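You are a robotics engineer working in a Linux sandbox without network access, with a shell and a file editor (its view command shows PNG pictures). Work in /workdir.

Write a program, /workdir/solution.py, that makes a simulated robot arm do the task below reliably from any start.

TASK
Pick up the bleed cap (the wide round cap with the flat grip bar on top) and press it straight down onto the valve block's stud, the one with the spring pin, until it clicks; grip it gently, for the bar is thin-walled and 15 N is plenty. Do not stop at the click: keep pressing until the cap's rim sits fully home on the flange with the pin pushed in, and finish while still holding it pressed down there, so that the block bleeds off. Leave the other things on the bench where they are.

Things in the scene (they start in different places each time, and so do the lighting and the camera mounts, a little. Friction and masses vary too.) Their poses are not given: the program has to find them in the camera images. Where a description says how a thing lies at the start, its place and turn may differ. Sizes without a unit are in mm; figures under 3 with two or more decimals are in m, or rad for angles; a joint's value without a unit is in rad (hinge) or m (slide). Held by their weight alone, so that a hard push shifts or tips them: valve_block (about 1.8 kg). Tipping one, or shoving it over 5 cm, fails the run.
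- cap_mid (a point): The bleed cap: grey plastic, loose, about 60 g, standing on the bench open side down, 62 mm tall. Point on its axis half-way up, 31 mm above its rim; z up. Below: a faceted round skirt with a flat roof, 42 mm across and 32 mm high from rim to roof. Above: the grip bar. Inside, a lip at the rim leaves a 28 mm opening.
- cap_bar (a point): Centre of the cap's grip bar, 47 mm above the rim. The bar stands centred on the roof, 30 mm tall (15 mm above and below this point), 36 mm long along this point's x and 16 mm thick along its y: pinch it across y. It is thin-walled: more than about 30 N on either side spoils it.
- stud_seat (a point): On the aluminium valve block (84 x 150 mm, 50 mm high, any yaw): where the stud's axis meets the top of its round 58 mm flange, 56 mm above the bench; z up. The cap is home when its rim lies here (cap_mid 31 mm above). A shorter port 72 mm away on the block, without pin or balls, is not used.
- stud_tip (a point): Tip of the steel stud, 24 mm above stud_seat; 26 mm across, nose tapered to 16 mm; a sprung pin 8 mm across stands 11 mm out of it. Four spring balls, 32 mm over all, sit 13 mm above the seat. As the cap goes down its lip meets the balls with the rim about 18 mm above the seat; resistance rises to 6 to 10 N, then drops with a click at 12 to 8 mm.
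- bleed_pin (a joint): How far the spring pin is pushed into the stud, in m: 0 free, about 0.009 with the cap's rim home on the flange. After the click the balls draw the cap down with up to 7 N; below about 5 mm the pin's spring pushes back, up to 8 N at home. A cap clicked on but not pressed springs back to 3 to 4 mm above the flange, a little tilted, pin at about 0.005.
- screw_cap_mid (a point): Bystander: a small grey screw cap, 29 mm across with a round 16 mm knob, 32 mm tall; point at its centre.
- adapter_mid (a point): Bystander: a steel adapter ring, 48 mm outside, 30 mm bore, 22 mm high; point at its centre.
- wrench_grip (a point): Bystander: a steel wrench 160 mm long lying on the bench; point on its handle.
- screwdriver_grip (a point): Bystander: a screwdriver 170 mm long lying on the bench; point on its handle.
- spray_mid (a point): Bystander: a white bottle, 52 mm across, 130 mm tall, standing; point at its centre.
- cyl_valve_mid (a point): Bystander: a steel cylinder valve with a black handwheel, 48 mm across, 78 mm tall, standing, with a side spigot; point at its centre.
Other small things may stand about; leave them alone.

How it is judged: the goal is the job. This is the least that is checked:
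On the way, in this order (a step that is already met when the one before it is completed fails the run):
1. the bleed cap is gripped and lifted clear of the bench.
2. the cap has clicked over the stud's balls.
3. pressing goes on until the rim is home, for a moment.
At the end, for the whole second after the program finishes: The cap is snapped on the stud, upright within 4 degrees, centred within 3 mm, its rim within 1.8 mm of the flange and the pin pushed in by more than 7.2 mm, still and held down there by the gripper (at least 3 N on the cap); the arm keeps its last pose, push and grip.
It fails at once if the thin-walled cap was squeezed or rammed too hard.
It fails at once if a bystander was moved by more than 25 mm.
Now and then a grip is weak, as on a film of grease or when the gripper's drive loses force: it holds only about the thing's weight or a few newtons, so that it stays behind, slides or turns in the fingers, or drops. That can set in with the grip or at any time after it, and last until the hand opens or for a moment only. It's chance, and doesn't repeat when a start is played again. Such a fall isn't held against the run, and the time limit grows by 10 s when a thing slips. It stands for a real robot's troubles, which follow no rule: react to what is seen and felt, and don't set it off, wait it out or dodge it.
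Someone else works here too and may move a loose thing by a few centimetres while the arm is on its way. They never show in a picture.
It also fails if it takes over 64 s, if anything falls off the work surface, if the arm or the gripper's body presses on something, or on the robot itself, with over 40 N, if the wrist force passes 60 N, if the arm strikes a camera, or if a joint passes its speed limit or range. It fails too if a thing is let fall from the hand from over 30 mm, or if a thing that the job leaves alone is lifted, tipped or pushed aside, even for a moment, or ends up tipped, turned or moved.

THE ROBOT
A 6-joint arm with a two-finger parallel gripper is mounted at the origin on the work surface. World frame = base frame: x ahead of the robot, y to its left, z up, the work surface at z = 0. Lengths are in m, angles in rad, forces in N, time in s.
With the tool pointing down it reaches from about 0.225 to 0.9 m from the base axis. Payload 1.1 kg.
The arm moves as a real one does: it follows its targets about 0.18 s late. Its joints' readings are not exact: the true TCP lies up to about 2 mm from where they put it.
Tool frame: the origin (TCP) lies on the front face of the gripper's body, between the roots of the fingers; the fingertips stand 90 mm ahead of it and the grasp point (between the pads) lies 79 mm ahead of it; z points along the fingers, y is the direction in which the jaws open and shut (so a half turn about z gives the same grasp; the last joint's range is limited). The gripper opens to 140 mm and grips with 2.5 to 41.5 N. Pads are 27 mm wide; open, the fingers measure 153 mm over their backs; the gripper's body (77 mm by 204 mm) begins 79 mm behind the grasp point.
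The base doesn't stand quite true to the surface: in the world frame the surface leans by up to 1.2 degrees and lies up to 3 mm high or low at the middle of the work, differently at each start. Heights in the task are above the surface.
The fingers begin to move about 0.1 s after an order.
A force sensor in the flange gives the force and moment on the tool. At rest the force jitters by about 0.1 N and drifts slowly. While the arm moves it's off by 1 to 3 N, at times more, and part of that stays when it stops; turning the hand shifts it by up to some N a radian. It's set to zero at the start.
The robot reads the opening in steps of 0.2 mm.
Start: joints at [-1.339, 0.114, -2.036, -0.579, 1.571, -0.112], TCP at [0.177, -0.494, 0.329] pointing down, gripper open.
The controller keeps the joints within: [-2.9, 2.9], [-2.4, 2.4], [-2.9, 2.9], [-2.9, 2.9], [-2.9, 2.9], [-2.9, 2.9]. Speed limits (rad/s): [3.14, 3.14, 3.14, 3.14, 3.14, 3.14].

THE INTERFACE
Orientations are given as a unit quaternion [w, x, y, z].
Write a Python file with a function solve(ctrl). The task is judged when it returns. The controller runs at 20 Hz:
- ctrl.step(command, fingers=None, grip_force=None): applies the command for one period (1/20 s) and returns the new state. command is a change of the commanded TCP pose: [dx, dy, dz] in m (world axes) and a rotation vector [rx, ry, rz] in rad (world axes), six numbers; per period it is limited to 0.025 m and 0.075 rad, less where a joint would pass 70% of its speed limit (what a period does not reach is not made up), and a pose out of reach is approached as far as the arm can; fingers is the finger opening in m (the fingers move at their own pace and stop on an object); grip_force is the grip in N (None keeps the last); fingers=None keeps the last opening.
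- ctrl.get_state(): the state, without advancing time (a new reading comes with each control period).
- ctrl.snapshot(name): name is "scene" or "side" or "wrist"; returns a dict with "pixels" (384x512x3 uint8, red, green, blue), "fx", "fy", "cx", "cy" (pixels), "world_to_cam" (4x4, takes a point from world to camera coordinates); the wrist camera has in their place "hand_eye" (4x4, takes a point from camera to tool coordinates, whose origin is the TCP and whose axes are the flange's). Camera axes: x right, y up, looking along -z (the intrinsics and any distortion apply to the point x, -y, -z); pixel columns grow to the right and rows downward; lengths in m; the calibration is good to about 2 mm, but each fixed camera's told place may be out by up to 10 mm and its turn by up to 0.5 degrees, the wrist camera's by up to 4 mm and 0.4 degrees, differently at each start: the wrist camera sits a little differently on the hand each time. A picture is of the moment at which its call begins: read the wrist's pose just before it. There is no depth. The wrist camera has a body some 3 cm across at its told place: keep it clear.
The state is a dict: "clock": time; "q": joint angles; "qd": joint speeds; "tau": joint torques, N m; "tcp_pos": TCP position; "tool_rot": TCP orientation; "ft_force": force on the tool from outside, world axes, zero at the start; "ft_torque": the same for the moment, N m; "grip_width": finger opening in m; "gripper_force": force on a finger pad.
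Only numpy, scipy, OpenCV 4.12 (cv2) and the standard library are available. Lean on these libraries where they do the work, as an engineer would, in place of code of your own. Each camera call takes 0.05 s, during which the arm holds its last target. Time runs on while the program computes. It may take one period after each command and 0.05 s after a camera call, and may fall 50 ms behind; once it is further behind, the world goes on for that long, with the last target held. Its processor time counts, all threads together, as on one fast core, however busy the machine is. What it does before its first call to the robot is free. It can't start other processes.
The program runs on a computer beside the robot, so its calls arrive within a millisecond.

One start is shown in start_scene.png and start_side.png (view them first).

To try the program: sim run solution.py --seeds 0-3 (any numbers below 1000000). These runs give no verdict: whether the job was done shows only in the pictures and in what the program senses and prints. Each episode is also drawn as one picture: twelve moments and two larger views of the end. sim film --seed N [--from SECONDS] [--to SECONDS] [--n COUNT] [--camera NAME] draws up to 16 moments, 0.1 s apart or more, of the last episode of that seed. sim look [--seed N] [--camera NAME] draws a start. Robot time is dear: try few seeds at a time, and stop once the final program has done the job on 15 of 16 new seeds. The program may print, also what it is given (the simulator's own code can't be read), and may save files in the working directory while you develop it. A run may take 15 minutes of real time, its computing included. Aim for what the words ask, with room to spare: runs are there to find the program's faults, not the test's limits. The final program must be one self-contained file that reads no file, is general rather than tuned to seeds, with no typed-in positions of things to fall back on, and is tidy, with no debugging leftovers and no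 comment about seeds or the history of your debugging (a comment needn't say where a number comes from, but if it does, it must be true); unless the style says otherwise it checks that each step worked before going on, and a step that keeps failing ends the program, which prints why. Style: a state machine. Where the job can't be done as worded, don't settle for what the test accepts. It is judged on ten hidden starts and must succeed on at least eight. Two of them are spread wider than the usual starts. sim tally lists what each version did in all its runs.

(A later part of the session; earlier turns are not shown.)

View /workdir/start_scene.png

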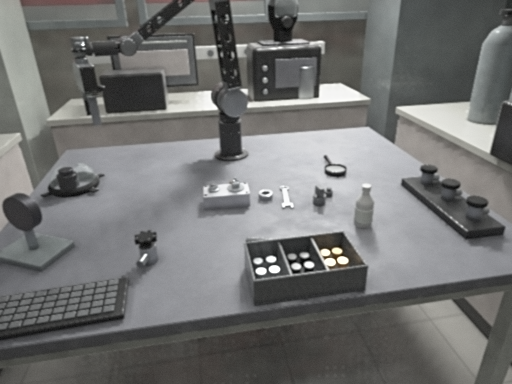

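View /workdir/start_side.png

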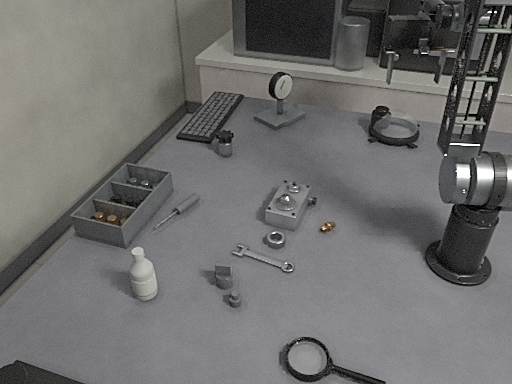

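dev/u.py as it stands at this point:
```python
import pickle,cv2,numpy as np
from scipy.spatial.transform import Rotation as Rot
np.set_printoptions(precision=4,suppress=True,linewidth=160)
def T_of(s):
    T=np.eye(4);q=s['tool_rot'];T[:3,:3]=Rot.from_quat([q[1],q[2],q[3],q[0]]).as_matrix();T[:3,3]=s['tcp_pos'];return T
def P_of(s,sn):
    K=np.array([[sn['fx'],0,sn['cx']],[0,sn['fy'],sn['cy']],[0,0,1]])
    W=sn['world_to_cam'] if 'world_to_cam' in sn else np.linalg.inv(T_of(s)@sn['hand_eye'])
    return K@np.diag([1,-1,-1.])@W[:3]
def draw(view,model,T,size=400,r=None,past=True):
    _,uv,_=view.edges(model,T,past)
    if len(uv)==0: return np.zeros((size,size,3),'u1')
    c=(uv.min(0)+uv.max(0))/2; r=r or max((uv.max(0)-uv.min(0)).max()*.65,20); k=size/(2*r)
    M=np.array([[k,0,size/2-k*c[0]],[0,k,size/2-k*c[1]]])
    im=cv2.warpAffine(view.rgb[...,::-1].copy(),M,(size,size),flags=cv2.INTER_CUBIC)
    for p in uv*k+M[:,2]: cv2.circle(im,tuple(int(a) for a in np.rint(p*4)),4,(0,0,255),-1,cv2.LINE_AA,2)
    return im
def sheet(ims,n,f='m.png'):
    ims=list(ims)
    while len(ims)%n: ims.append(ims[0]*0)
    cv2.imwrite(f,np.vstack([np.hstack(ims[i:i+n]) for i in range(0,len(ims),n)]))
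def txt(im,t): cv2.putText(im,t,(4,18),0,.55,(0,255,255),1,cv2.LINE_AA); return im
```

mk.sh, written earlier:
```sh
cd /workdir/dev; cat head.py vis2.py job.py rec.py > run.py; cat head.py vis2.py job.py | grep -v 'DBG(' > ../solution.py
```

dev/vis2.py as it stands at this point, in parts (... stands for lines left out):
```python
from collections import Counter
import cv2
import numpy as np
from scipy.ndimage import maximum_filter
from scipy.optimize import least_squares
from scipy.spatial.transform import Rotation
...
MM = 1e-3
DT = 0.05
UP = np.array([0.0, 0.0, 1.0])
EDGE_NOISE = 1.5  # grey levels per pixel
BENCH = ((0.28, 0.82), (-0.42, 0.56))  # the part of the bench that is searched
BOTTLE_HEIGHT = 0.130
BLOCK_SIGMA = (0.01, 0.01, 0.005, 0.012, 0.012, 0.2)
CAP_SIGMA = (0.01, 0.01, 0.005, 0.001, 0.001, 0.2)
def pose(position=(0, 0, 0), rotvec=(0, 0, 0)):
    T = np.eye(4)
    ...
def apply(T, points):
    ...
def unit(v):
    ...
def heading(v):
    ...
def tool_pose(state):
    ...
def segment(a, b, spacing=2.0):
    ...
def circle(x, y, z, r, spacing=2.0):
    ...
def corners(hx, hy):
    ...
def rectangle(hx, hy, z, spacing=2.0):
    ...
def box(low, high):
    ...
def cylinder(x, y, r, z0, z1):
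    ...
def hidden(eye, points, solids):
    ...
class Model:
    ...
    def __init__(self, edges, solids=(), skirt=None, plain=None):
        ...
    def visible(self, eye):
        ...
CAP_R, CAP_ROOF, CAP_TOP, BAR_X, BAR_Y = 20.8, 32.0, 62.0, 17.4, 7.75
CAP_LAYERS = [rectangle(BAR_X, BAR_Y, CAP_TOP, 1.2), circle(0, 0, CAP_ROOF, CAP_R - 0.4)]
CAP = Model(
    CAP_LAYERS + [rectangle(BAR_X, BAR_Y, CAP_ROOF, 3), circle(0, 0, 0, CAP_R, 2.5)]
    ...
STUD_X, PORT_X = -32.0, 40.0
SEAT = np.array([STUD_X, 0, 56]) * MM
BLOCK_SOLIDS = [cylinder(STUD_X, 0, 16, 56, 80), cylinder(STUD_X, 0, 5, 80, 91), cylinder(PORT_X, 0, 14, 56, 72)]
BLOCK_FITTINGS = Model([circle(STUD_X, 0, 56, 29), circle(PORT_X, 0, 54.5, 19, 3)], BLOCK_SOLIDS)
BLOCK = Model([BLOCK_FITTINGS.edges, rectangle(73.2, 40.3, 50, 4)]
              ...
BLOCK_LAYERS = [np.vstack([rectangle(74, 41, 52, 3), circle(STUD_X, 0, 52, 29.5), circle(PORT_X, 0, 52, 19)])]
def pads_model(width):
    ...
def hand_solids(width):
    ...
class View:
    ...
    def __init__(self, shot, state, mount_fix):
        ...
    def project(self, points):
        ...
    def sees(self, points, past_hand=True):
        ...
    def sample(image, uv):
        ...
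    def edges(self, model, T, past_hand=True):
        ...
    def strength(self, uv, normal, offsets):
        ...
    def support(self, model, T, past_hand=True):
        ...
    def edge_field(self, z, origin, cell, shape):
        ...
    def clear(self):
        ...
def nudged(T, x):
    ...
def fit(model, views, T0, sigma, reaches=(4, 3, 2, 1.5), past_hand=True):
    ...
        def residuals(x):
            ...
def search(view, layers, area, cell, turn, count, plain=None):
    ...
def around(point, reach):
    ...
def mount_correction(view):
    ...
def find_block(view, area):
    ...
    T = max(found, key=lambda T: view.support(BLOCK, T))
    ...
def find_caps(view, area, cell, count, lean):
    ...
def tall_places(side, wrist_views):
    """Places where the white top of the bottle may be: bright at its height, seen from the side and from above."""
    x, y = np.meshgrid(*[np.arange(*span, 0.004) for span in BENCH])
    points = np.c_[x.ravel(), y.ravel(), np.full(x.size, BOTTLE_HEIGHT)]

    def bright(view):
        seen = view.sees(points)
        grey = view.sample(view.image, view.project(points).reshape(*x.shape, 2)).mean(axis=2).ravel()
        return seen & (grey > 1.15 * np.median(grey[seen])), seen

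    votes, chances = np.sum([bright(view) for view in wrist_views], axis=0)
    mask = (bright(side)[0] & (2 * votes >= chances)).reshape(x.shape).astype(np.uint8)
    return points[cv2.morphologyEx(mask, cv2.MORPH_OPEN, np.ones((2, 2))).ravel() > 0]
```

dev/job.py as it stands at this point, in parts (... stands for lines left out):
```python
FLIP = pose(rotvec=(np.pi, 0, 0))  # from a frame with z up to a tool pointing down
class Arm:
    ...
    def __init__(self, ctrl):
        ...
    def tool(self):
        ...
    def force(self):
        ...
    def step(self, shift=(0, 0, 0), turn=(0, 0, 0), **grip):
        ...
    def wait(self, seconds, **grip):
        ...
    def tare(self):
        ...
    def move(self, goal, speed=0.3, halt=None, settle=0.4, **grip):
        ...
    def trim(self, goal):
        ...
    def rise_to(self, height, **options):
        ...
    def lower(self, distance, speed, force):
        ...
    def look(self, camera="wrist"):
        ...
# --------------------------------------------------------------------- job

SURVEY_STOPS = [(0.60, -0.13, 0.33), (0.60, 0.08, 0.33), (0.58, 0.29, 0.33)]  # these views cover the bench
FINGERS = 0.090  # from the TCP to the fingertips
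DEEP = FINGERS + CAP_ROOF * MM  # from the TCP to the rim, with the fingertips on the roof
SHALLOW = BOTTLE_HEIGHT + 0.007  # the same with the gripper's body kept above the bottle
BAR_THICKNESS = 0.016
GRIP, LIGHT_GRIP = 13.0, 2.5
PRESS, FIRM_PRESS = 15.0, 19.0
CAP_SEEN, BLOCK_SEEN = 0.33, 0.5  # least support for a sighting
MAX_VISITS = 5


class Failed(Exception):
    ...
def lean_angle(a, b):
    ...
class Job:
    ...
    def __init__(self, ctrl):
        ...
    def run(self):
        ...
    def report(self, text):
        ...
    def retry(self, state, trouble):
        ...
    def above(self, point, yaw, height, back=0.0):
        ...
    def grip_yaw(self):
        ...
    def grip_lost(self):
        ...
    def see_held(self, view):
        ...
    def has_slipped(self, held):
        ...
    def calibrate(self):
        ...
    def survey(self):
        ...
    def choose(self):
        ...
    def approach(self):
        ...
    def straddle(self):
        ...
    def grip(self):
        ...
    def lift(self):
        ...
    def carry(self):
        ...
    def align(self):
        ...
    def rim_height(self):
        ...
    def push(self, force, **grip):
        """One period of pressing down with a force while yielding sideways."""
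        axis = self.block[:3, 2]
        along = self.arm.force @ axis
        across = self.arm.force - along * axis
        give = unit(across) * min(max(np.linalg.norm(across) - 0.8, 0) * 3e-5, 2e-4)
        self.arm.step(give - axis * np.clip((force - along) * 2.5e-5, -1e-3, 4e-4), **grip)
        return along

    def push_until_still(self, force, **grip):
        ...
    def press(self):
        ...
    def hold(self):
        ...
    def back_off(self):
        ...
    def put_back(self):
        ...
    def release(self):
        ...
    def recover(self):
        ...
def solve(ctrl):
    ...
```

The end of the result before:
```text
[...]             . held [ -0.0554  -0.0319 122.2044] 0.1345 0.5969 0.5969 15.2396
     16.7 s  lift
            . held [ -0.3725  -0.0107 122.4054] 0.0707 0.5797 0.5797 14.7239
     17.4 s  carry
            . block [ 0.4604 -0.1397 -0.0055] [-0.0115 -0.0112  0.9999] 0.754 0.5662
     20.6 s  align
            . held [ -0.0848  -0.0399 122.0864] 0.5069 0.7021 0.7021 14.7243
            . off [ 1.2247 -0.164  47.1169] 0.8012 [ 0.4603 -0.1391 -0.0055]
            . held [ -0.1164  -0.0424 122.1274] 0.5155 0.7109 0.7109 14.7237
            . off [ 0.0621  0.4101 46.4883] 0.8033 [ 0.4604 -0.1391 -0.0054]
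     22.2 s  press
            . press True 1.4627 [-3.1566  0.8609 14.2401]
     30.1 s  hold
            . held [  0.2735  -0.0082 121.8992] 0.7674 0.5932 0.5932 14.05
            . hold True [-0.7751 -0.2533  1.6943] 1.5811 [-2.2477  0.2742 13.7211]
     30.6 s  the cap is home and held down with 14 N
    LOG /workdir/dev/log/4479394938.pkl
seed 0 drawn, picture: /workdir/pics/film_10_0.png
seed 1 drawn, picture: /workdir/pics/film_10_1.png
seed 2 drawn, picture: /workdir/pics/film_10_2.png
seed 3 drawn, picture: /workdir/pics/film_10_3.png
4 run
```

```bash
cd /workdir/dev; cat > t9.py <<'E'
import sys
from u import *
D,L=pickle.load(open(f'log/{sys.argv[1]}.pkl','rb'));a,b,n=map(float,sys.argv[2:5])
L=[l for l in L if a<=l[2]['clock']<=b];cum=np.cumsum([l[0][:3] for l in L],0)
for (c,k,s),cc in list(zip(L,cum))[::int(n)]: print(round(s['clock'],2),(cc*1000).round(1),(s['tcp_pos']*1000).round(1),s['ft_force'].round(1),s['ft_torque'].round(2),round(s['gripper_force'],1),round(s['grip_width']*1000,1))
E
python3 t9.py 4479976168 22 31 3; python3 t9.py 4479976168 15 17 2
cat > t10.py <<'E'
from u import *; from vis2 import *
I=[]
for f in ['4482027851','4479976168','4480575330','4479394938']:
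    D,L=pickle.load(open(f'log/{f}.pkl','rb'));V=[View(d[2],d[1],np.eye(4)) for d in D[:5]]
    t=tall_places(V[0],V[2:5])
    for v in (V[0],V[3],V[4]):
        im=v.rgb[...,::-1].copy()
        for p in v.project(t).astype(int): cv2.circle(im,tuple(map(int,p)),0,(0,0,255))
        I.append(im)
sheet(I,3,'../m.png')
E
python3 t10.py
```

View /workdir/m.png

View /workdir/pics/film_10_2.png

```text
22.01 [-0.  0. -0.] [ 539.2 -111.1  222.1] [ 1.6  3.5 -0.7] [ 0.03 -0.    0.06] 15.3 15.9
22.21 [0. 0. 0.] [ 539.2 -111.1  222.3] [ 1.6  3.5 -0.6] [ 0.02 -0.01  0.06] 15.3 15.9
22.36 [ 0.  0. -1.] [ 539.2 -111.1  222.3] [ 1.6  3.4 -0.5] [ 0.02 -0.02  0.07] 15.3 15.9
22.51 [ 0.  0. -4.] [ 539.3 -111.2  222.2] [ 1.4  3.2 -0.2] [ 0.01 -0.02  0.06] 15.3 15.9
22.66 [ 0.  0. -7.] [ 539.2 -111.2  219.3] [ 1.6  3.2 -0. ] [ 0.02 -0.01  0.07] 15.3 15.9
22.81 [ 0.   0.  -9.9] [ 539.2 -111.1  215.9] [ 1.9  3.7 -0.2] [ 0.02 -0.01  0.06] 15.3 15.9
22.96 [  0.    0.  -12.9] [ 539.2 -111.1  212.8] [1.8 4.  0.2] [ 0.02 -0.01  0.06] 15.3 15.9
23.11 [  0.    0.  -15.9] [ 539.2 -111.1  209.8] [ 1.3  3.9 -0.6] [ 0.02 -0.02  0.06] 15.3 15.9
23.26 [  0.    0.  -18.9] [ 539.2 -111.1  206.8] [ 1.8  3.7 -0.4] [ 0.02 -0.02  0.07] 15.3 15.9
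23.41 [  0.    0.  -19.9] [ 539.1 -111.1  203.9] [ 1.5  3.5 -0.2] [ 0.   -0.02  0.06] 15.3 15.9
23.56 [  0.    0.  -20.3] [ 539.1 -111.1  202.6] [ 1.5  3.8 -0.4] [ 0.02 -0.02  0.07] 15.3 15.9
23.71 [  0.    0.  -21.4] [ 539.2 -111.2  202.3] [ 1.9  3.6 -0.4] [ 0.02 -0.02  0.07] 15.3 15.9
23.86 [  0.    0.  -22.5] [ 539.2 -111.1  201.2] [ 1.5  3.6 -0.3] [ 0.01 -0.02  0.06] 15.3 15.9
24.01 [  0.    0.  -23.6] [ 539.2 -111.1  200. ] [ 1.7  3.9 -0.3] [ 0.02 -0.01  0.06] 15.3 15.9
24.16 [  0.1   0.  -24.7] [ 539.2 -111.2  198.9] [ 1.3  3.4 -0.2] [ 0.02 -0.02  0.06] 15.3 15.9
24.31 [  0.1   0.  -25.8] [ 539.4 -111.4  198.1] [2.  3.4 0.5] [ 0.01 -0.11  0.06] 15.2 15.9
24.46 [  0.1   0.1 -26.8] [ 539.8 -111.5  197.4] [2.3 3.5 1.5] [-0.01 -0.27  0.06] 15.2 15.9
24.61 [  0.1   0.1 -27.7] [ 540.1 -111.5  196.8] [3.5 4.  2.9] [ 0.13 -0.47  0.06] 15.1 15.9
24.76 [  0.3   0.1 -28.6] [ 540.4 -111.5  196.2] [4.3 5.1 4.5] [ 0.36 -0.69  0.06] 14.8 15.9
24.91 [  0.5   0.3 -29.2] [ 540.6 -111.5  195.5] [4.3 5.5 6.5] [ 0.58 -0.72  0.06] 14.8 15.9
25.06 [  0.7   0.4 -29.7] [ 540.8 -111.5  195.1] [2.6 6.2 9.2] [ 0.69 -0.32  0.07] 15.1 15.9
25.21 [  0.7   0.6 -30.1] [ 540.9 -111.6  194.8] [ 2.1  6.1 10.7] [ 0.71 -0.14  0.07] 15.3 15.9
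25.36 [  0.8   0.8 -30.3] [ 541.  -111.5  194.5] [ 1.7  6.  10.6] [ 0.61 -0.05  0.07] 15.4 15.9
25.51 [  0.8   0.9 -30.6] [ 541.1 -111.5  194.2] [ 1.5  5.9 10.9] [0.57 0.05 0.07] 15.4 15.9
25.66 [  0.8   1.1 -30.9] [ 541.1 -111.4  194. ] [ 1.4  5.5 10.9] [ 0.53 -0.    0.06] 15.4 15.9
25.81 [  0.8   1.2 -31.1] [ 541.1 -111.3  193.8] [ 1.5  5.6 10.8] [ 0.5  -0.01  0.07] 15.4 15.9
25.96 [  0.8   1.3 -31.4] [ 541.1 -111.3  193.5] [ 1.7  5.3 10.5] [ 0.44 -0.03  0.08] 15.4 15.9
26.11 [  0.8   1.4 -31.7] [ 541.1 -111.2  193.1] [ 1.8  4.9 10.3] [ 0.41 -0.04  0.06] 15.4 15.9
26.26 [  0.9   1.5 -32. ] [ 541.1 -111.1  192.8] [2.4 4.9 9.3] [ 0.35 -0.14  0.07] 15.3 15.9
26.41 [  0.9   1.5 -32.4] [ 541.  -111.1  192.2] [2.5 4.4 8.2] [ 0.28 -0.27  0.06] 15.2 15.9
26.56 [  1.    1.6 -32.9] [ 541.  -111.   191.6] [3.1 4.1 6.7] [ 0.23 -0.4   0.06] 15.1 15.9
26.71 [  1.1   1.6 -33.5] [ 540.9 -111.   190.9] [3.6 3.8 5.7] [ 0.17 -0.59  0.06] 14.9 15.9
26.86 [  1.3   1.6 -34.2] [ 540.8 -110.8  189.8] [5.3 3.2 3.6] [-0.02 -0.93  0.05] 14.7 15.9
27.01 [  1.5   1.6 -35.1] [ 539.8 -110.4  187.5] [ 4.6  2.4 -1.1] [-0.29 -0.69  0.06] 14.7 15.9
27.16 [  1.7   1.5 -36.3] [ 539.1 -109.9  185.4] [ 3.7  1.6 -2.7] [-0.4  -0.44  0.06] 14.7 15.9
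27.31 [  1.8   1.4 -37.5] [ 539.3 -109.9  184.5] [ 0.9  1.7 -1.6] [-0.34  0.14  0.06] 15.0 15.9
27.46 [  1.7   1.3 -38.6] [ 539.7 -109.8  184. ] [-1.8  2.5  0.6] [-0.18  0.71  0.06] 15.3 15.9
27.61 [  1.5   1.3 -39.6] [ 540.3 -109.7  183.6] [-1.4  3.2  2. ] [-0.06  0.68  0.07] 15.3 15.9
27.76 [  1.3   1.3 -40.5] [ 540.6 -109.8  183. ] [-2.   3.6  3.2] [0.08 0.75 0.07] 15.4 15.9
27.91 [  1.    1.3 -41.3] [ 540.8 -109.8  182.5] [-2.2  4.3  4.6] [0.16 0.89 0.08] 15.6 15.9
28.06 [  0.8   1.4 -42. ] [ 540.8 -109.8  181.8] [-1.7  4.1  5.5] [0.11 0.81 0.07] 15.6 15.9
28.21 [  0.6   1.4 -42.7] [ 540.7 -109.8  181.3] [-1.3  4.1  5.9] [0.09 0.78 0.07] 15.7 15.9
28.36 [  0.4   1.5 -43.3] [ 540.6 -109.7  180.8] [-1.1  3.7  6.1] [0.08 0.78 0.07] 15.7 15.9
28.51 [  0.2   1.5 -43.9] [ 540.6 -109.7  180.3] [-1.1  3.5  6.8] [0.05 0.77 0.07] 15.7 15.9
28.66 [  0.1   1.5 -44.5] [ 540.5 -109.7  179.8] [-1.2  3.5  6.6] [0.05 0.77 0.07] 15.7 15.9
28.81 [ -0.1   1.5 -45. ] [ 540.5 -109.7  179.4] [-1.   3.3  7.1] [0.04 0.76 0.07] 15.7 15.9
28.96 [ -0.2   1.5 -45.6] [ 540.4 -109.7  179. ] [-1.1  3.4  7.3] [0.   0.75 0.07] 15.7 15.9
29.11 [ -0.4   1.5 -46.1] [ 540.4 -109.7  178.6] [-2.4  4.2  9.9] [0.11 1.08 0.08] 16.0 15.9
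29.26 [ -0.7   1.6 -46.4] [ 540.3 -109.6  178.6] [-3.7  4.6 12.2] [0.2  1.37 0.06] 16.3 15.9
29.41 [ -1.1   1.7 -46.5] [ 540.2 -109.6  178.6] [-3.5  4.8 12.6] [0.18 1.32 0.06] 16.3 15.9
29.56 [ -1.5   1.8 -46.6] [ 540.1 -109.6  178.6] [-2.8  4.6 13.1] [0.14 1.26 0.06] 16.3 15.9
29.71 [ -1.8   1.8 -46.7] [ 540.  -109.6  178.6] [-2.6  4.4 13.8] [0.13 1.2  0.06] 16.3 15.9
29.86 [ -2.1   1.9 -46.8] [ 540.  -109.5  178.6] [-2.3  4.3 14.1] [0.09 1.1  0.06] 16.4 15.9
15.03 [-0.  -0.  -0.7] [507.5 171.5 129.7] [1.3 4.1 0.3] [ 0.03 -0.02  0.08] 0.0 22.9
15.12 [-0.  -0.  -2.2] [507.6 171.5 128.3] [1.  4.3 0.5] [ 0.04 -0.02  0.08] 0.0 22.9
15.22 [-0.  -0.  -2.9] [507.6 171.5 126.8] [ 1.2  4.6 -0. ] [ 0.04 -0.01  0.08] 0.0 22.9
15.32 [-0.  -0.  -2.9] [507.5 171.5 125.6] [ 1.3  4.7 -0.2] [ 0.03 -0.01  0.07] 0.0 22.9
15.43 [-0.  -0.  -3.3] [507.5 171.5 125.2] [1.4 4.5 0.3] [ 0.04 -0.01  0.08] 0.0 22.9
15.53 [-0. -0. -4.] [507.6 171.5 125.1] [1.2 4.8 0.2] [ 0.04 -0.01  0.09] 0.0 22.9
15.62 [-0.  -0.  -4.7] [507.6 171.5 124.6] [ 1.1  4.6 -0.1] [ 0.02 -0.01  0.08] 0.0 22.9
15.72 [-0.  -0.  -5.4] [507.6 171.5 123.9] [ 1.1  4.6 -0. ] [ 0.04 -0.01  0.08] 0.0 22.9
15.82 [-0. -0. -6.] [507.5 171.5 123.1] [ 1.   5.  -0.2] [ 0.04 -0.01  0.08] 0.0 22.9
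15.93 [-0.  -0.  -6.7] [507.7 171.5 122.6] [0.2 4.8 3.3] [-0.07  0.17  0.07] 1.6 22.9
16.02 [ 0.   0.  -5.6] [507.9 171.5 122.6] [-0.4  4.4  5.9] [-0.12  0.27  0.06] 2.8 22.9
16.12 [ 0.   0.  -5.6] [507.9 171.5 122.6] [-0.5  4.4  5.8] [-0.13  0.28  0.06] 2.8 22.9
16.23 [ 0.   0.  -5.6] [507.9 171.5 122.6] [-0.6  4.4  5.9] [-0.13  0.28  0.06] 2.8 22.9
16.32 [ 0.   0.  -5.6] [507.9 171.7 122.6] [1.4 5.4 6. ] [ 0.04 -0.09  0.09] 15.6 15.9
16.43 [ 0.   0.  -5.6] [507.9 171.7 122.6] [1.4 5.1 5.6] [ 0.05 -0.08  0.09] 15.6 15.9
16.52 [ 0.   0.  -5.6] [507.9 171.7 122.6] [1.3 5.3 5.6] [ 0.05 -0.07  0.09] 15.6 15.9
16.62 [ 0.   0.  -5.6] [507.9 171.7 122.6] [1.3 5.3 5.7] [ 0.05 -0.07  0.09] 15.6 15.9
16.92 [ 0.   0.  -2.5] [507.9 171.7 122.6] [1.8 5.2 4.4] [ 0.07 -0.17  0.09] 15.4 15.9
```

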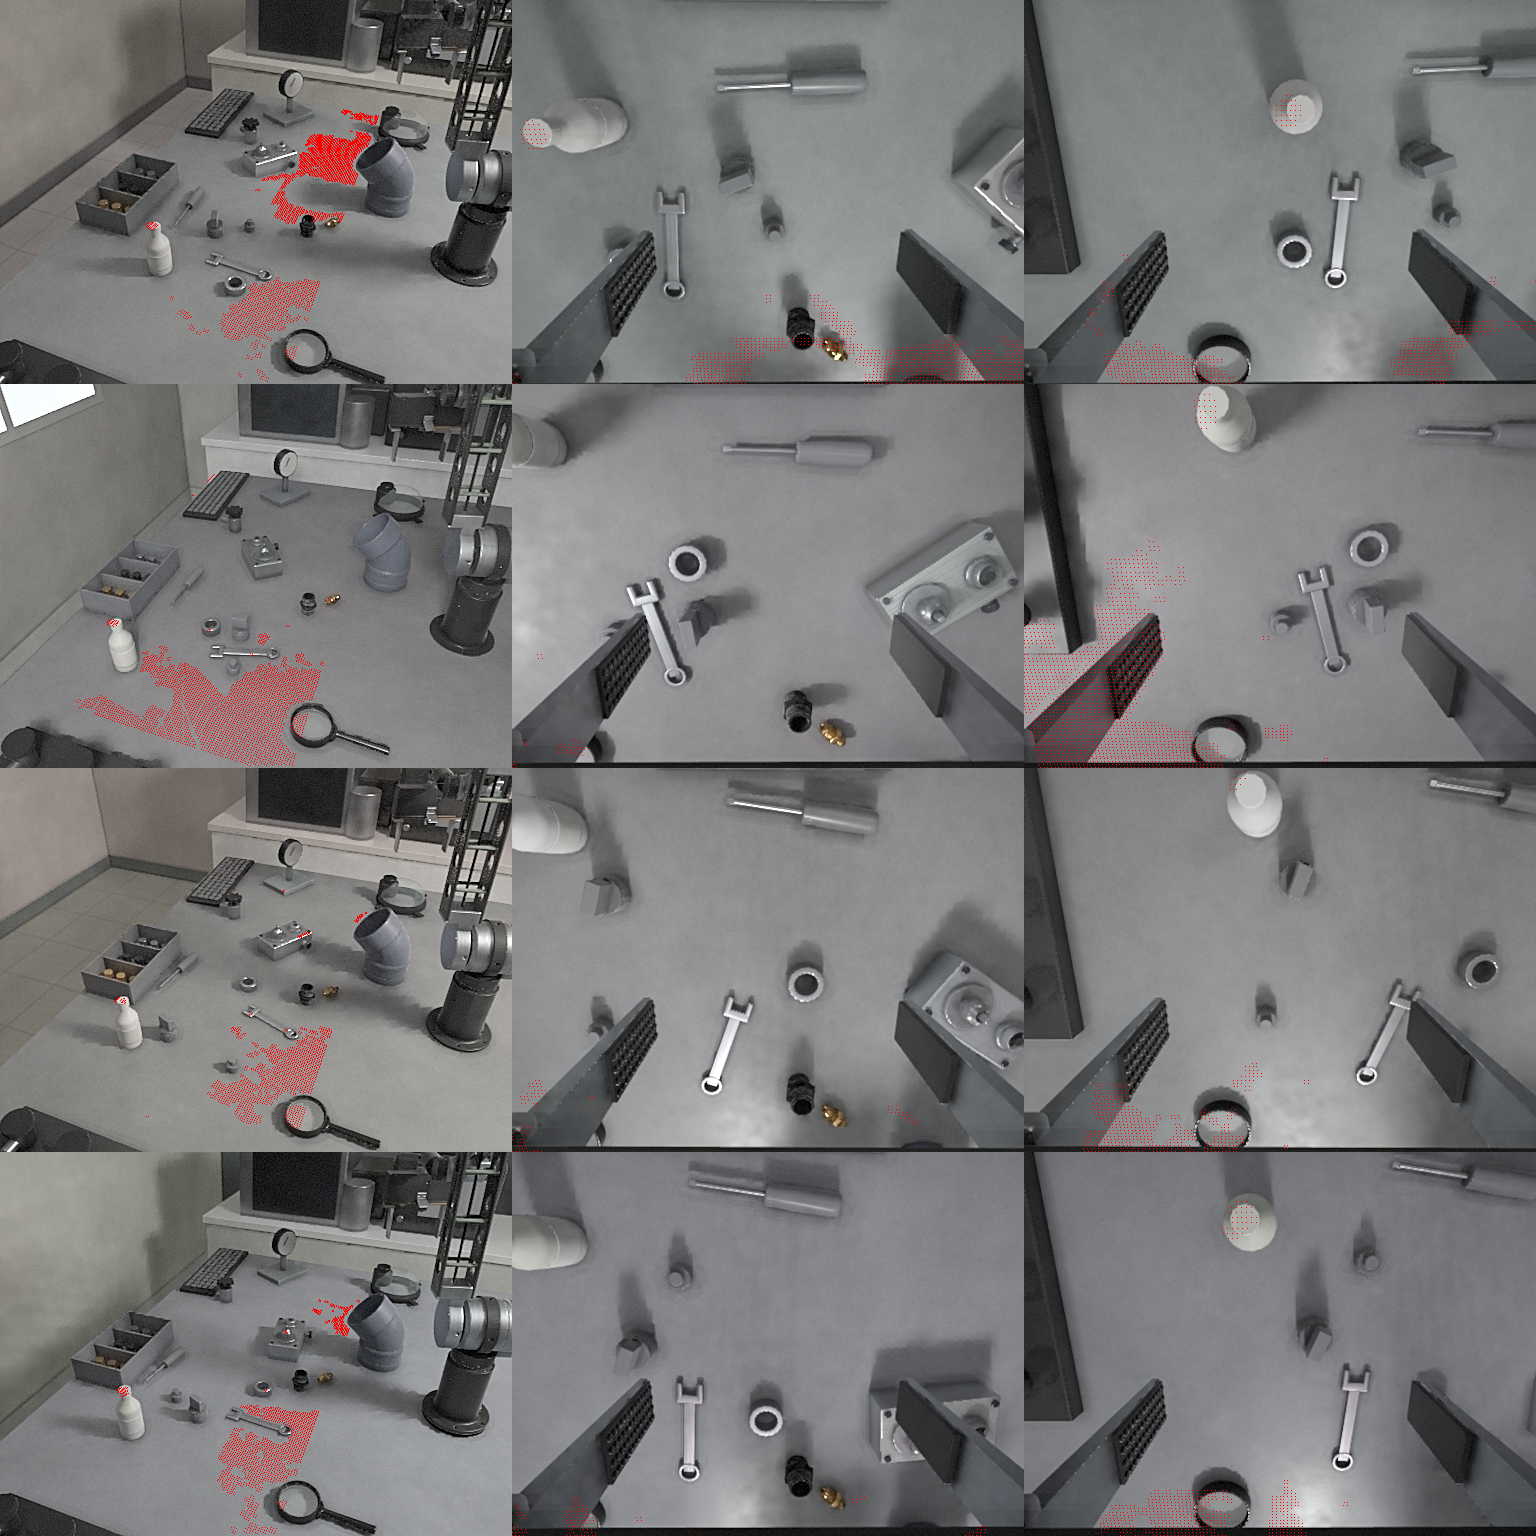

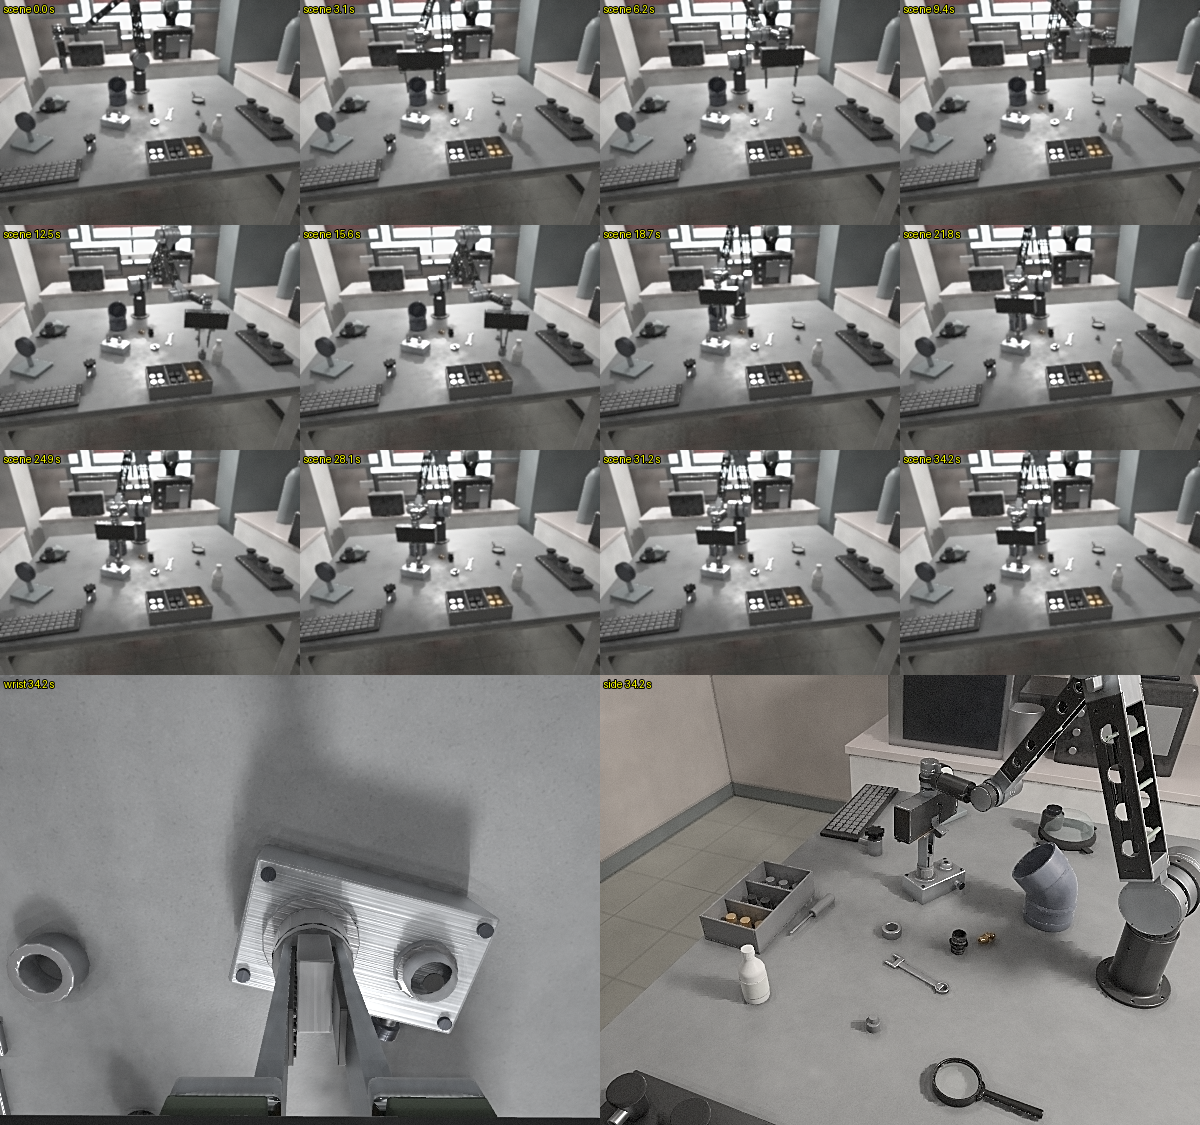

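```bash
cd /workdir/dev; python3 - <<'E'
s=open('vis2.py').read()
s=s.replace('''        grey = view.sample(view.image, view.project(points).reshape(*x.shape, 2)).mean(axis=2).ravel()
        return seen & (grey > 1.15 * np.median(grey[seen])), seen
''','''        grey = cv2.cvtColor(view.rgb, cv2.COLOR_RGB2GRAY)
        contrast = (grey / (cv2.medianBlur(grey, 101) + 1.0)).astype(np.float32)
        return seen & (view.sample(contrast, view.project(points).reshape(*x.shape, 2)).ravel() > 1.18), seen
''').replace("(2 * votes >= chances))","(2 * votes >= chances) & (chances > 0))")
open('vis2.py','w').write(s)
s=open('job.py').read()
s=s.replace("GRIP, LIGHT_GRIP = 13.0","GRIP, LIGHT_GRIP = 12.0").replace("* 2.5e-5, -1e-3, 4e-4)","* 4e-5, -1e-3, 6e-4)").replace("* 3e-5, 2e-4)","* 4e-5, 2e-4)")
open('job.py','w').write(s)
E
python3 t10.py; sh mk.sh; cd ..; sim run dev/run.py --seeds 6-13 | grep -v -e 'picture:' -e printed
```

View /workdir/m.png

```text
seed 6: ran (29.32 s, 2.73 s of it while the program computed)
  peaks (forces smoothed over 0.04 s; joint_speed as a share of its limit): {'wrist_N': 15.71, 'joint_speed': 0.49}
      0.0 s  calibrate
            . [-0.4691 -0.2131  3.9681] 0.8551
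      3.2 s  survey
            . block [ 0.5438 -0.1769  0.0001] [ 0.0027 -0.0027  1.    ] 0.7808 45 [0.64   0.1975 0.13  ]
            . cand [0.5818 0.139  0.0024] 0.6414
      7.0 s  choose
      7.0 s  approach
            . cap [0.5827 0.1383 0.0012] 0.6355
            . cap [0.5829 0.1372 0.003 ] 0.5892
     12.6 s  straddle
            . cap [0.5827 0.1376 0.0019] 0.6205
            . touch True 0.1226
     16.7 s  grip
            . grip 0.0159 13.2636 [1.1192 0.4124 4.8541]
            . held [ -0.1149   0.0907 121.9723] 0.382 0.4799 0.4799 13.2636
     17.3 s  lift
            . held [ -0.2731   0.1271 121.9902] 0.5265 0.5393 0.5393 12.3697
     18.1 s  carry
            . block [ 0.5441 -0.1778 -0.0001] [ 0.0039 -0.0011  1.    ] 0.7902 0.6016
     20.7 s  align
            . held [ -0.1075  -0.0196 122.1847] 0.0174 0.5493 0.5493 12.37
            . off [ 0.9966  0.1472 45.4148] 0.8606 [ 0.5439 -0.1773  0.0002]
            . held [ -0.131    0.0148 122.2022] 0.0506 0.5769 0.5769 12.3699
            . off [ 0.0671  0.397  44.6544] 0.8809 [ 0.544  -0.1772  0.0004]
     22.3 s  press
            . press True 1.4989 [-4.1075  1.8013 14.244 ]
     27.5 s  hold
            . held [ -0.212   -0.0166 122.1813] 0.1772 0.4957 0.4957 15.6946
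            . hold True [-0.3211  0.1438  1.5222] 0.3584 [-1.9647  0.5001 14.2429]
     28.0 s  the cap is home and held down with 14 N
    LOG /workdir/dev/log/4552230111.pkl
seed 7: ran (35.34 s, 2.74 s of it while the program computed)
  peaks (forces smoothed over 0.04 s; joint_speed as a share of its limit): {'wrist_N': 17.25, 'joint_speed': 0.39}
      0.0 s  calibrate
            . [-0.4734  2.023   2.0951] 0.8835
      3.2 s  survey
            . block [ 0.6086 -0.2033 -0.0013] [-0.0053 -0.0165  0.9999] 0.7689 36 [0.7236 0.2983 0.13  ]
            . cand [0.3955 0.1704 0.0018] 0.648
      7.1 s  choose
      7.1 s  approach
            . cap [0.3967 0.1698 0.005 ] 0.5255
            . cap [0.3966 0.1708 0.0013] 0.5099
     16.9 s  straddle
            . cap [0.3965 0.1705 0.0018] 0.453
            . touch True 0.1235
     20.9 s  grip
            . grip 0.0161 13.3304 [1.1884 0.2306 4.6266]
            . held [  0.2845   0.0007 121.9714] 0.0418 0.5323 0.5323 13.3304
     21.6 s  lift
            . held [  0.3101  -0.0156 122.0928] 0.109 0.4763 0.4763 12.8919
     22.3 s  carry
            . block [ 0.6089 -0.2032 -0.0022] [-0.0056 -0.0154  0.9999] 0.7851 0.6138
     25.2 s  align
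            . held [  0.2692  -0.0332 122.1902] 0.2515 0.6469 0.6469 12.8924
            . off [ 0.7492  0.7877 46.7397] 0.8441 [ 0.6086 -0.203  -0.0026]
            . held [  0.2289  -0.0406 122.1752] 0.2632 0.6434 0.6434 12.8923
            . off [-0.2535  0.7559 46.6241] 0.8374 [ 0.6086 -0.2029 -0.0026]
            . held [  0.2825  -0.0206 122.183 ] 0.191 0.6488 0.6488 12.8921
            . off [-0.3263 -0.5128 46.0893] 0.8255 [ 0.6086 -0.203  -0.0024]
     27.2 s  press
            . press True 1.5802 [-6.0875  1.302  16.7394]
     33.3 s  hold
            . held [  0.4596  -0.0912 122.0745] 0.0479 0.6213 0.6213 15.0312
            . hold True [-1.4551 -1.1383  1.7855] 0.8587 [-1.8473 -0.0767 13.6172]
     34.0 s  the cap is home and held down with 14 N
    LOG /workdir/dev/log/4556769098.pkl
seed 8: ran (30.67 s, 2.82 s of it while the program computed)
  peaks (forces smoothed over 0.04 s; joint_speed as a share of its limit): {'wrist_N': 16.19, 'joint_speed': 0.45}; upsets: ['cap was moved 16 mm at 10.9 s']
      0.0 s  calibrate
            . [0.433  2.5808 1.9509] 0.8519
      3.2 s  survey
            . block [ 0.5261 -0.07    0.001 ] [0.0005 0.0156 0.9999] 0.7748 35 [0.6722 0.331  0.13  ]
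            . cand [ 0.5579  0.0809 -0.0012] 0.5543
      7.1 s  choose
      7.1 s  approach
            . cap [0.5651 0.0932 0.0038] 0.6093
            . cap [ 0.5654  0.0946 -0.0001] 0.5541
     13.0 s  straddle
            . cap [0.5654 0.0943 0.0001] 0.5555
            . touch True 0.1218
     17.3 s  grip
            . grip 0.0159 15.2409 [-0.3421 -0.3783  5.4646]
            . held [ -0.6982   0.0644 121.85  ] 0.3891 0.5552 0.5552 15.2409
     18.0 s  lift
            . held [ -0.8274   0.0757 121.7674] 0.5594 0.5961 0.5961 13.9786
     18.7 s  carry
            . block [ 0.5239 -0.0704 -0.0009] [0.0125 0.0018 0.9999] 0.7811 0.5551
     21.3 s  align
            . held [ -0.6157  -0.021  121.9227] 0.0502 0.642 0.642 13.9798
            . off [ 0.9907 -1.2399 46.0176] 0.812 [ 0.5238 -0.0698 -0.0008]
            . held [ -0.7828  -0.0463 121.9313] 0.2696 0.6125 0.6125 13.9795
            . off [ 0.0343  0.2182 46.0038] 0.7929 [ 0.5238 -0.0698 -0.001 ]
     22.8 s  press
            . press True 1.5756 [-4.0014  1.0689 15.4414]
     28.3 s  hold
            . held [ -0.6351  -0.0213 122.1501] 0.1217 0.6255 0.6255 15.0112
            . hold True [-0.7682 -0.2287  1.3914] 1.0108 [-2.2605  0.4405 15.0142]
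     29.3 s  the cap is home and held down with 15 N
    LOG /workdir/dev/log/4553502198.pkl
seed 9: ran (30.5 s, 2.7 s of it while the program computed)
  peaks (forces smoothed over 0.04 s; joint_speed as a share of its limit): {'wrist_N': 16.45, 'joint_speed': 0.21}; upsets: ['cap was moved 22 mm at 10.1 s']
      0.0 s  calibrate
            . [-0.6506 -0.4735  2.0839] 0.8999
      3.2 s  survey
            . block [ 0.4855 -0.2795  0.0041] [0.0081 0.0027 1.    ] 0.7304 0 0
            . cand [ 0.5005  0.1584 -0.0012] 0.6333
      7.1 s  choose
      7.1 s  approach
            . cap [0.4817 0.1466 0.0023] 0.5332
            . cap [0.4816 0.1466 0.0018] 0.6102
     11.9 s  straddle
            . cap [0.4819 0.1465 0.0021] 0.5843
            . touch True 0.1193
     16.5 s  grip
            . grip 0.0159 14.6635 [1.1119 0.0072 4.3822]
            . held [ -0.7979  -0.0435 120.7738] 0.5841 0.3326 0.543 14.6635
     17.2 s  lift
            . held [ -1.1919  -0.0652 120.9183] 0.1989 0.5809 0.5809 14.3112
     18.1 s  carry
            . block [ 0.4835 -0.2833  0.0014] [0.0018 0.0157 0.9999] 0.7885 0.6575
     20.9 s  align
            . held [ -1.2701  -0.059  121.1527] 0.0739 0.639 0.639 14.3108
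            . off [-0.3108 -0.9969 45.1876] 0.8282 [ 0.4838 -0.2829  0.0017]
            . held [ -0.8875  -0.0739 121.1836] 0.4098 0.6673 0.6673 14.3109
            . off [ 0.4307  0.5798 45.1388] 0.8281 [ 0.4837 -0.283   0.0014]
            . held [ -0.9573  -0.0575 121.1103] 0.3852 0.6653 0.6653 14.3108
            . off [ 0.2434  0.3688 44.8276] 0.8345 [ 0.4837 -0.2829  0.0017]
     22.9 s  press
            . press True 2.191 [-4.2219  3.1824 16.007 ]
     28.3 s  hold
            . held [ -1.2616  -0.0252 122.1506] 0.5227 0.6294 0.6294 15.6897
            . hold True [-0.0422  0.2343  1.1806] 0.3588 [-1.1692  1.1916 13.4724]
     29.1 s  the cap is home and held down with 13 N
    LOG /workdir/dev/log/4553563973.pkl
seed 10: ran (32.42 s, 2.88 s of it while the program computed)
  peaks (forces smoothed over 0.04 s; joint_speed as a share of its limit): {'wrist_N': 17.01, 'joint_speed': 0.43}
      0.0 s  calibrate
            . [ 1.699   3.5845 -0.7659] 0.8492
      3.2 s  survey
            . block [ 0.5375 -0.227   0.0008] [-0.0008 -0.0115  0.9999] 0.7471 11 [0.6876 0.3353 0.13  ]
            . cand [ 0.558   0.1253 -0.0014] 0.5958
      7.1 s  choose
      7.1 s  approach
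            . cap [0.556  0.1234 0.0021] 0.5333
            . cap [0.5567 0.1232 0.0011] 0.5027
     13.5 s  straddle
            . cap [0.5565 0.1236 0.0015] 0.559
            . touch True 0.123
     17.5 s  grip
            . grip 0.0159 13.3071 [ 1.4297 -0.3961  5.2171]
            . held [  1.0013  -0.0396 121.9803] 0.3848 0.4511 0.4511 13.3071
     18.2 s  lift
            . held [  0.7383  -0.0466 121.8892] 0.8782 0.5014 0.5014 13.0044
     18.9 s  carry
            . block [ 0.5363 -0.2281 -0.0014] [ 0.0111 -0.0204  0.9997] 0.7883 0.6488
     22.6 s  align
            . held [  1.1765   0.067  121.8242] 0.0447 0.5606 0.5606 13.0043
            . off [ 0.6335  1.0404 46.4661] 0.7858 [ 0.5362 -0.2277 -0.0019]
            . held [  1.2744   0.0645 121.8105] 0.053 0.5622 0.5622 13.0044
            . off [-0.307   0.6891 45.9587] 0.7966 [ 0.5362 -0.2278 -0.0019]
            . held [  1.2143   0.0213 121.7754] 0.0899 0.556 0.556 13.0042
            . off [-0.2122 -0.2834 46.0326] 0.7895 [ 0.5362 -0.2276 -0.0018]
     24.6 s  press
            . press True 1.8824 [-5.3826  1.741  16.78  ]
     30.3 s  hold
            . held [  1.5726   0.0786 122.1256] 0.5033 0.5455 0.5455 13.7429
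            . hold True [-0.8726 -1.0158  1.573 ] 1.5232 [-1.7955  0.2262 13.6451]
     31.1 s  the cap is home and held down with 14 N
    LOG /workdir/dev/log/4581260863.pkl
seed 11: ran (31.5 s, 2.7 s of it while the program computed)
  peaks (forces smoothed over 0.04 s; joint_speed as a share of its limit): {'wrist_N': 19.55, 'joint_speed': 0.31}
      0.0 s  calibrate
            . [ 2.5253 -0.0569 -0.1038] 0.9018
      3.2 s  survey
            . block [ 0.4283 -0.1287 -0.004 ] [-0.0044  0.0007  1.    ] 0.7476 26 [0.6926 0.3266 0.13  ]
            . cand [ 0.3838  0.3722 -0.0034] 0.607
      7.0 s  choose
      7.0 s  approach
            . cap [ 0.3813  0.3732 -0.0036] 0.6575
            . cap [ 0.3809  0.3726 -0.0059] 0.6293
     13.4 s  straddle
            . cap [ 0.3808  0.3726 -0.0059] 0.621
            . touch True 0.1226
     17.6 s  grip
            . grip 0.0159 14.1793 [1.0219 0.2884 3.4241]
            . held [ -0.118   -0.156  122.1187] 0.9478 0.5249 0.5249 14.1793
     18.2 s  lift
            . held [ -0.1846  -0.2422 122.0814] 1.1229 0.5138 0.5138 13.7914
     18.9 s  carry
            . block [ 0.4287 -0.1294 -0.0032] [-0.0008 -0.0073  1.    ] 0.7517 0.5624
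     22.6 s  align
            . held [ -0.0798  -0.1591 121.8911] 0.4347 0.6738 0.6738 13.7901
            . off [ 0.2125  0.5177 46.8403] 0.7726 [ 0.4286 -0.1291 -0.0036]
     23.6 s  press
            . press True 2.1729 [-4.86    0.9487 17.2784]
     29.6 s  hold
            . held [  0.2797  -0.1298 122.1374] 0.0636 0.5934 0.5934 14.2325
            . hold True [-0.7142 -0.3461  1.8966] 0.649 [-4.8954  0.9284 17.9816]
     30.1 s  the cap is home and held down with 18 N
    LOG /workdir/dev/log/4582042103.pkl
seed 12: ran (28.52 s, 2.98 s of it while the program computed)
  peaks (forces smoothed over 0.04 s; joint_speed as a share of its limit): {'wrist_N': 13.76, 'joint_speed': 0.21}
      0.0 s  calibrate
            . [-1.8973  1.5518  3.5011] 0.8776
      3.2 s  survey
            . block [ 0.4386 -0.0604  0.    ] [-0.0027  0.0062  1.    ] 0.7048 17 [0.7172 0.3668 0.13  ]
            . cand [ 0.5207  0.1347 -0.0011] 0.5895
      7.1 s  choose
      7.1 s  approach
            . cap [ 0.5206  0.1336 -0.0003] 0.6555
            . cap [0.5208 0.1332 0.0001] 0.5597
     12.2 s  straddle
            . cap [ 0.5207  0.1331 -0.0004] 0.5632
            . touch True 0.1234
     16.2 s  grip
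            . grip 0.0159 14.2442 [ 1.2953 -0.7711  5.8854]
            . held [  0.8215   0.0062 122.2876] 0.5292 0.5636 0.5636 14.2442
     16.9 s  lift
            . held [  0.6734  -0.0069 122.4399] 0.473 0.6111 0.6111 13.7868
     17.6 s  carry
            . block [ 0.438  -0.0631 -0.0002] [-0.0058  0.0118  0.9999] 0.773 0.5392
     19.7 s  align
            . held [  1.0846   0.0442 122.394 ] 0.7864 0.5374 0.5374 13.7876
            . off [ 0.1864  1.3741 45.5133] 0.7887 [ 0.4379 -0.0625 -0.0003]
            . held [  1.0446   0.0589 122.4212] 0.8179 0.5162 0.5162 11.5134
            . off [-0.1751  0.4129 44.9548] 0.7573 [ 0.438  -0.0625 -0.0002]
     21.2 s  press
            . press True 1.8128 [-1.209   1.4097 14.5805]
     26.6 s  hold
            . held [ -1.9129   0.0734 122.5496] 0.1175 0.189 0.579 10.3592
            . hold True [-0.0241 -0.178   1.6796] 0.4668 [-0.9819  1.5871 14.32  ]
     27.0 s  the cap is home and held down with 14 N
    LOG /workdir/dev/log/4583437117.pkl
seed 13: ran (29.52 s, 2.67 s of it while the program computed)
  peaks (forces smoothed over 0.04 s; joint_speed as a share of its limit): {'wrist_N': 17.23, 'joint_speed': 0.46}; upsets: ['cap was moved 32 mm at 5.0 s']
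      0.0 s  calibrate
            . [-0.5914 -0.8672  2.9687] 0.8927
      3.2 s  survey
            . block [ 0.6462 -0.1795 -0.0035] [-0.0006 -0.0092  1.    ] 0.8131 18 [0.7251 0.3078 0.13  ]
            . cand [0.4635 0.073  0.0002] 0.2941
      7.1 s  choose
      7.1 s  approach
            . cap [0.4627 0.0723 0.0027] 0.6899
            . cap [0.4623 0.0731 0.0008] 0.7433
     12.6 s  straddle
            . cap [0.4625 0.0729 0.001 ] 0.6612
            . touch True 0.1228
     16.6 s  grip
            . grip 0.0159 14.2978 [1.0094 0.3033 5.1043]
            . held [  0.1565  -0.0603 122.0319] 0.0437 0.6468 0.6468 14.2978
     17.3 s  lift
            . held [  0.0349  -0.0865 122.1837] 0.1069 0.6373 0.6373 13.3968
     18.0 s  carry
            . block [ 0.6454 -0.1791 -0.0037] [ 0.0034 -0.0113  0.9999] 0.7912 0.5998
     20.3 s  align
            . held [ -0.1043  -0.0913 122.3873] 0.1376 0.6751 0.6751 13.3962
            . off [ 1.1964  0.0086 45.8868] 0.8047 [ 0.6453 -0.1787 -0.0037]
            . held [ -0.1808  -0.1175 122.3777] 0.2333 0.6471 0.6471 13.3964
            . off [-0.3009  0.1935 45.5531] 0.7936 [ 0.6453 -0.1787 -0.0037]
     21.8 s  press
            . press True 1.3917 [-5.1842  1.4342 15.3959]
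     27.4 s  hold
            . held [  0.1556  -0.0841 122.1723] 0.0502 0.6752 0.6752 15.8188
            . hold True [-0.6694 -1.377   1.6846] 1.0525 [-1.2923  0.4571 13.6714]
     28.2 s  the cap is home and held down with 14 N
    LOG /workdir/dev/log/4583503299.pkl
8 run
```

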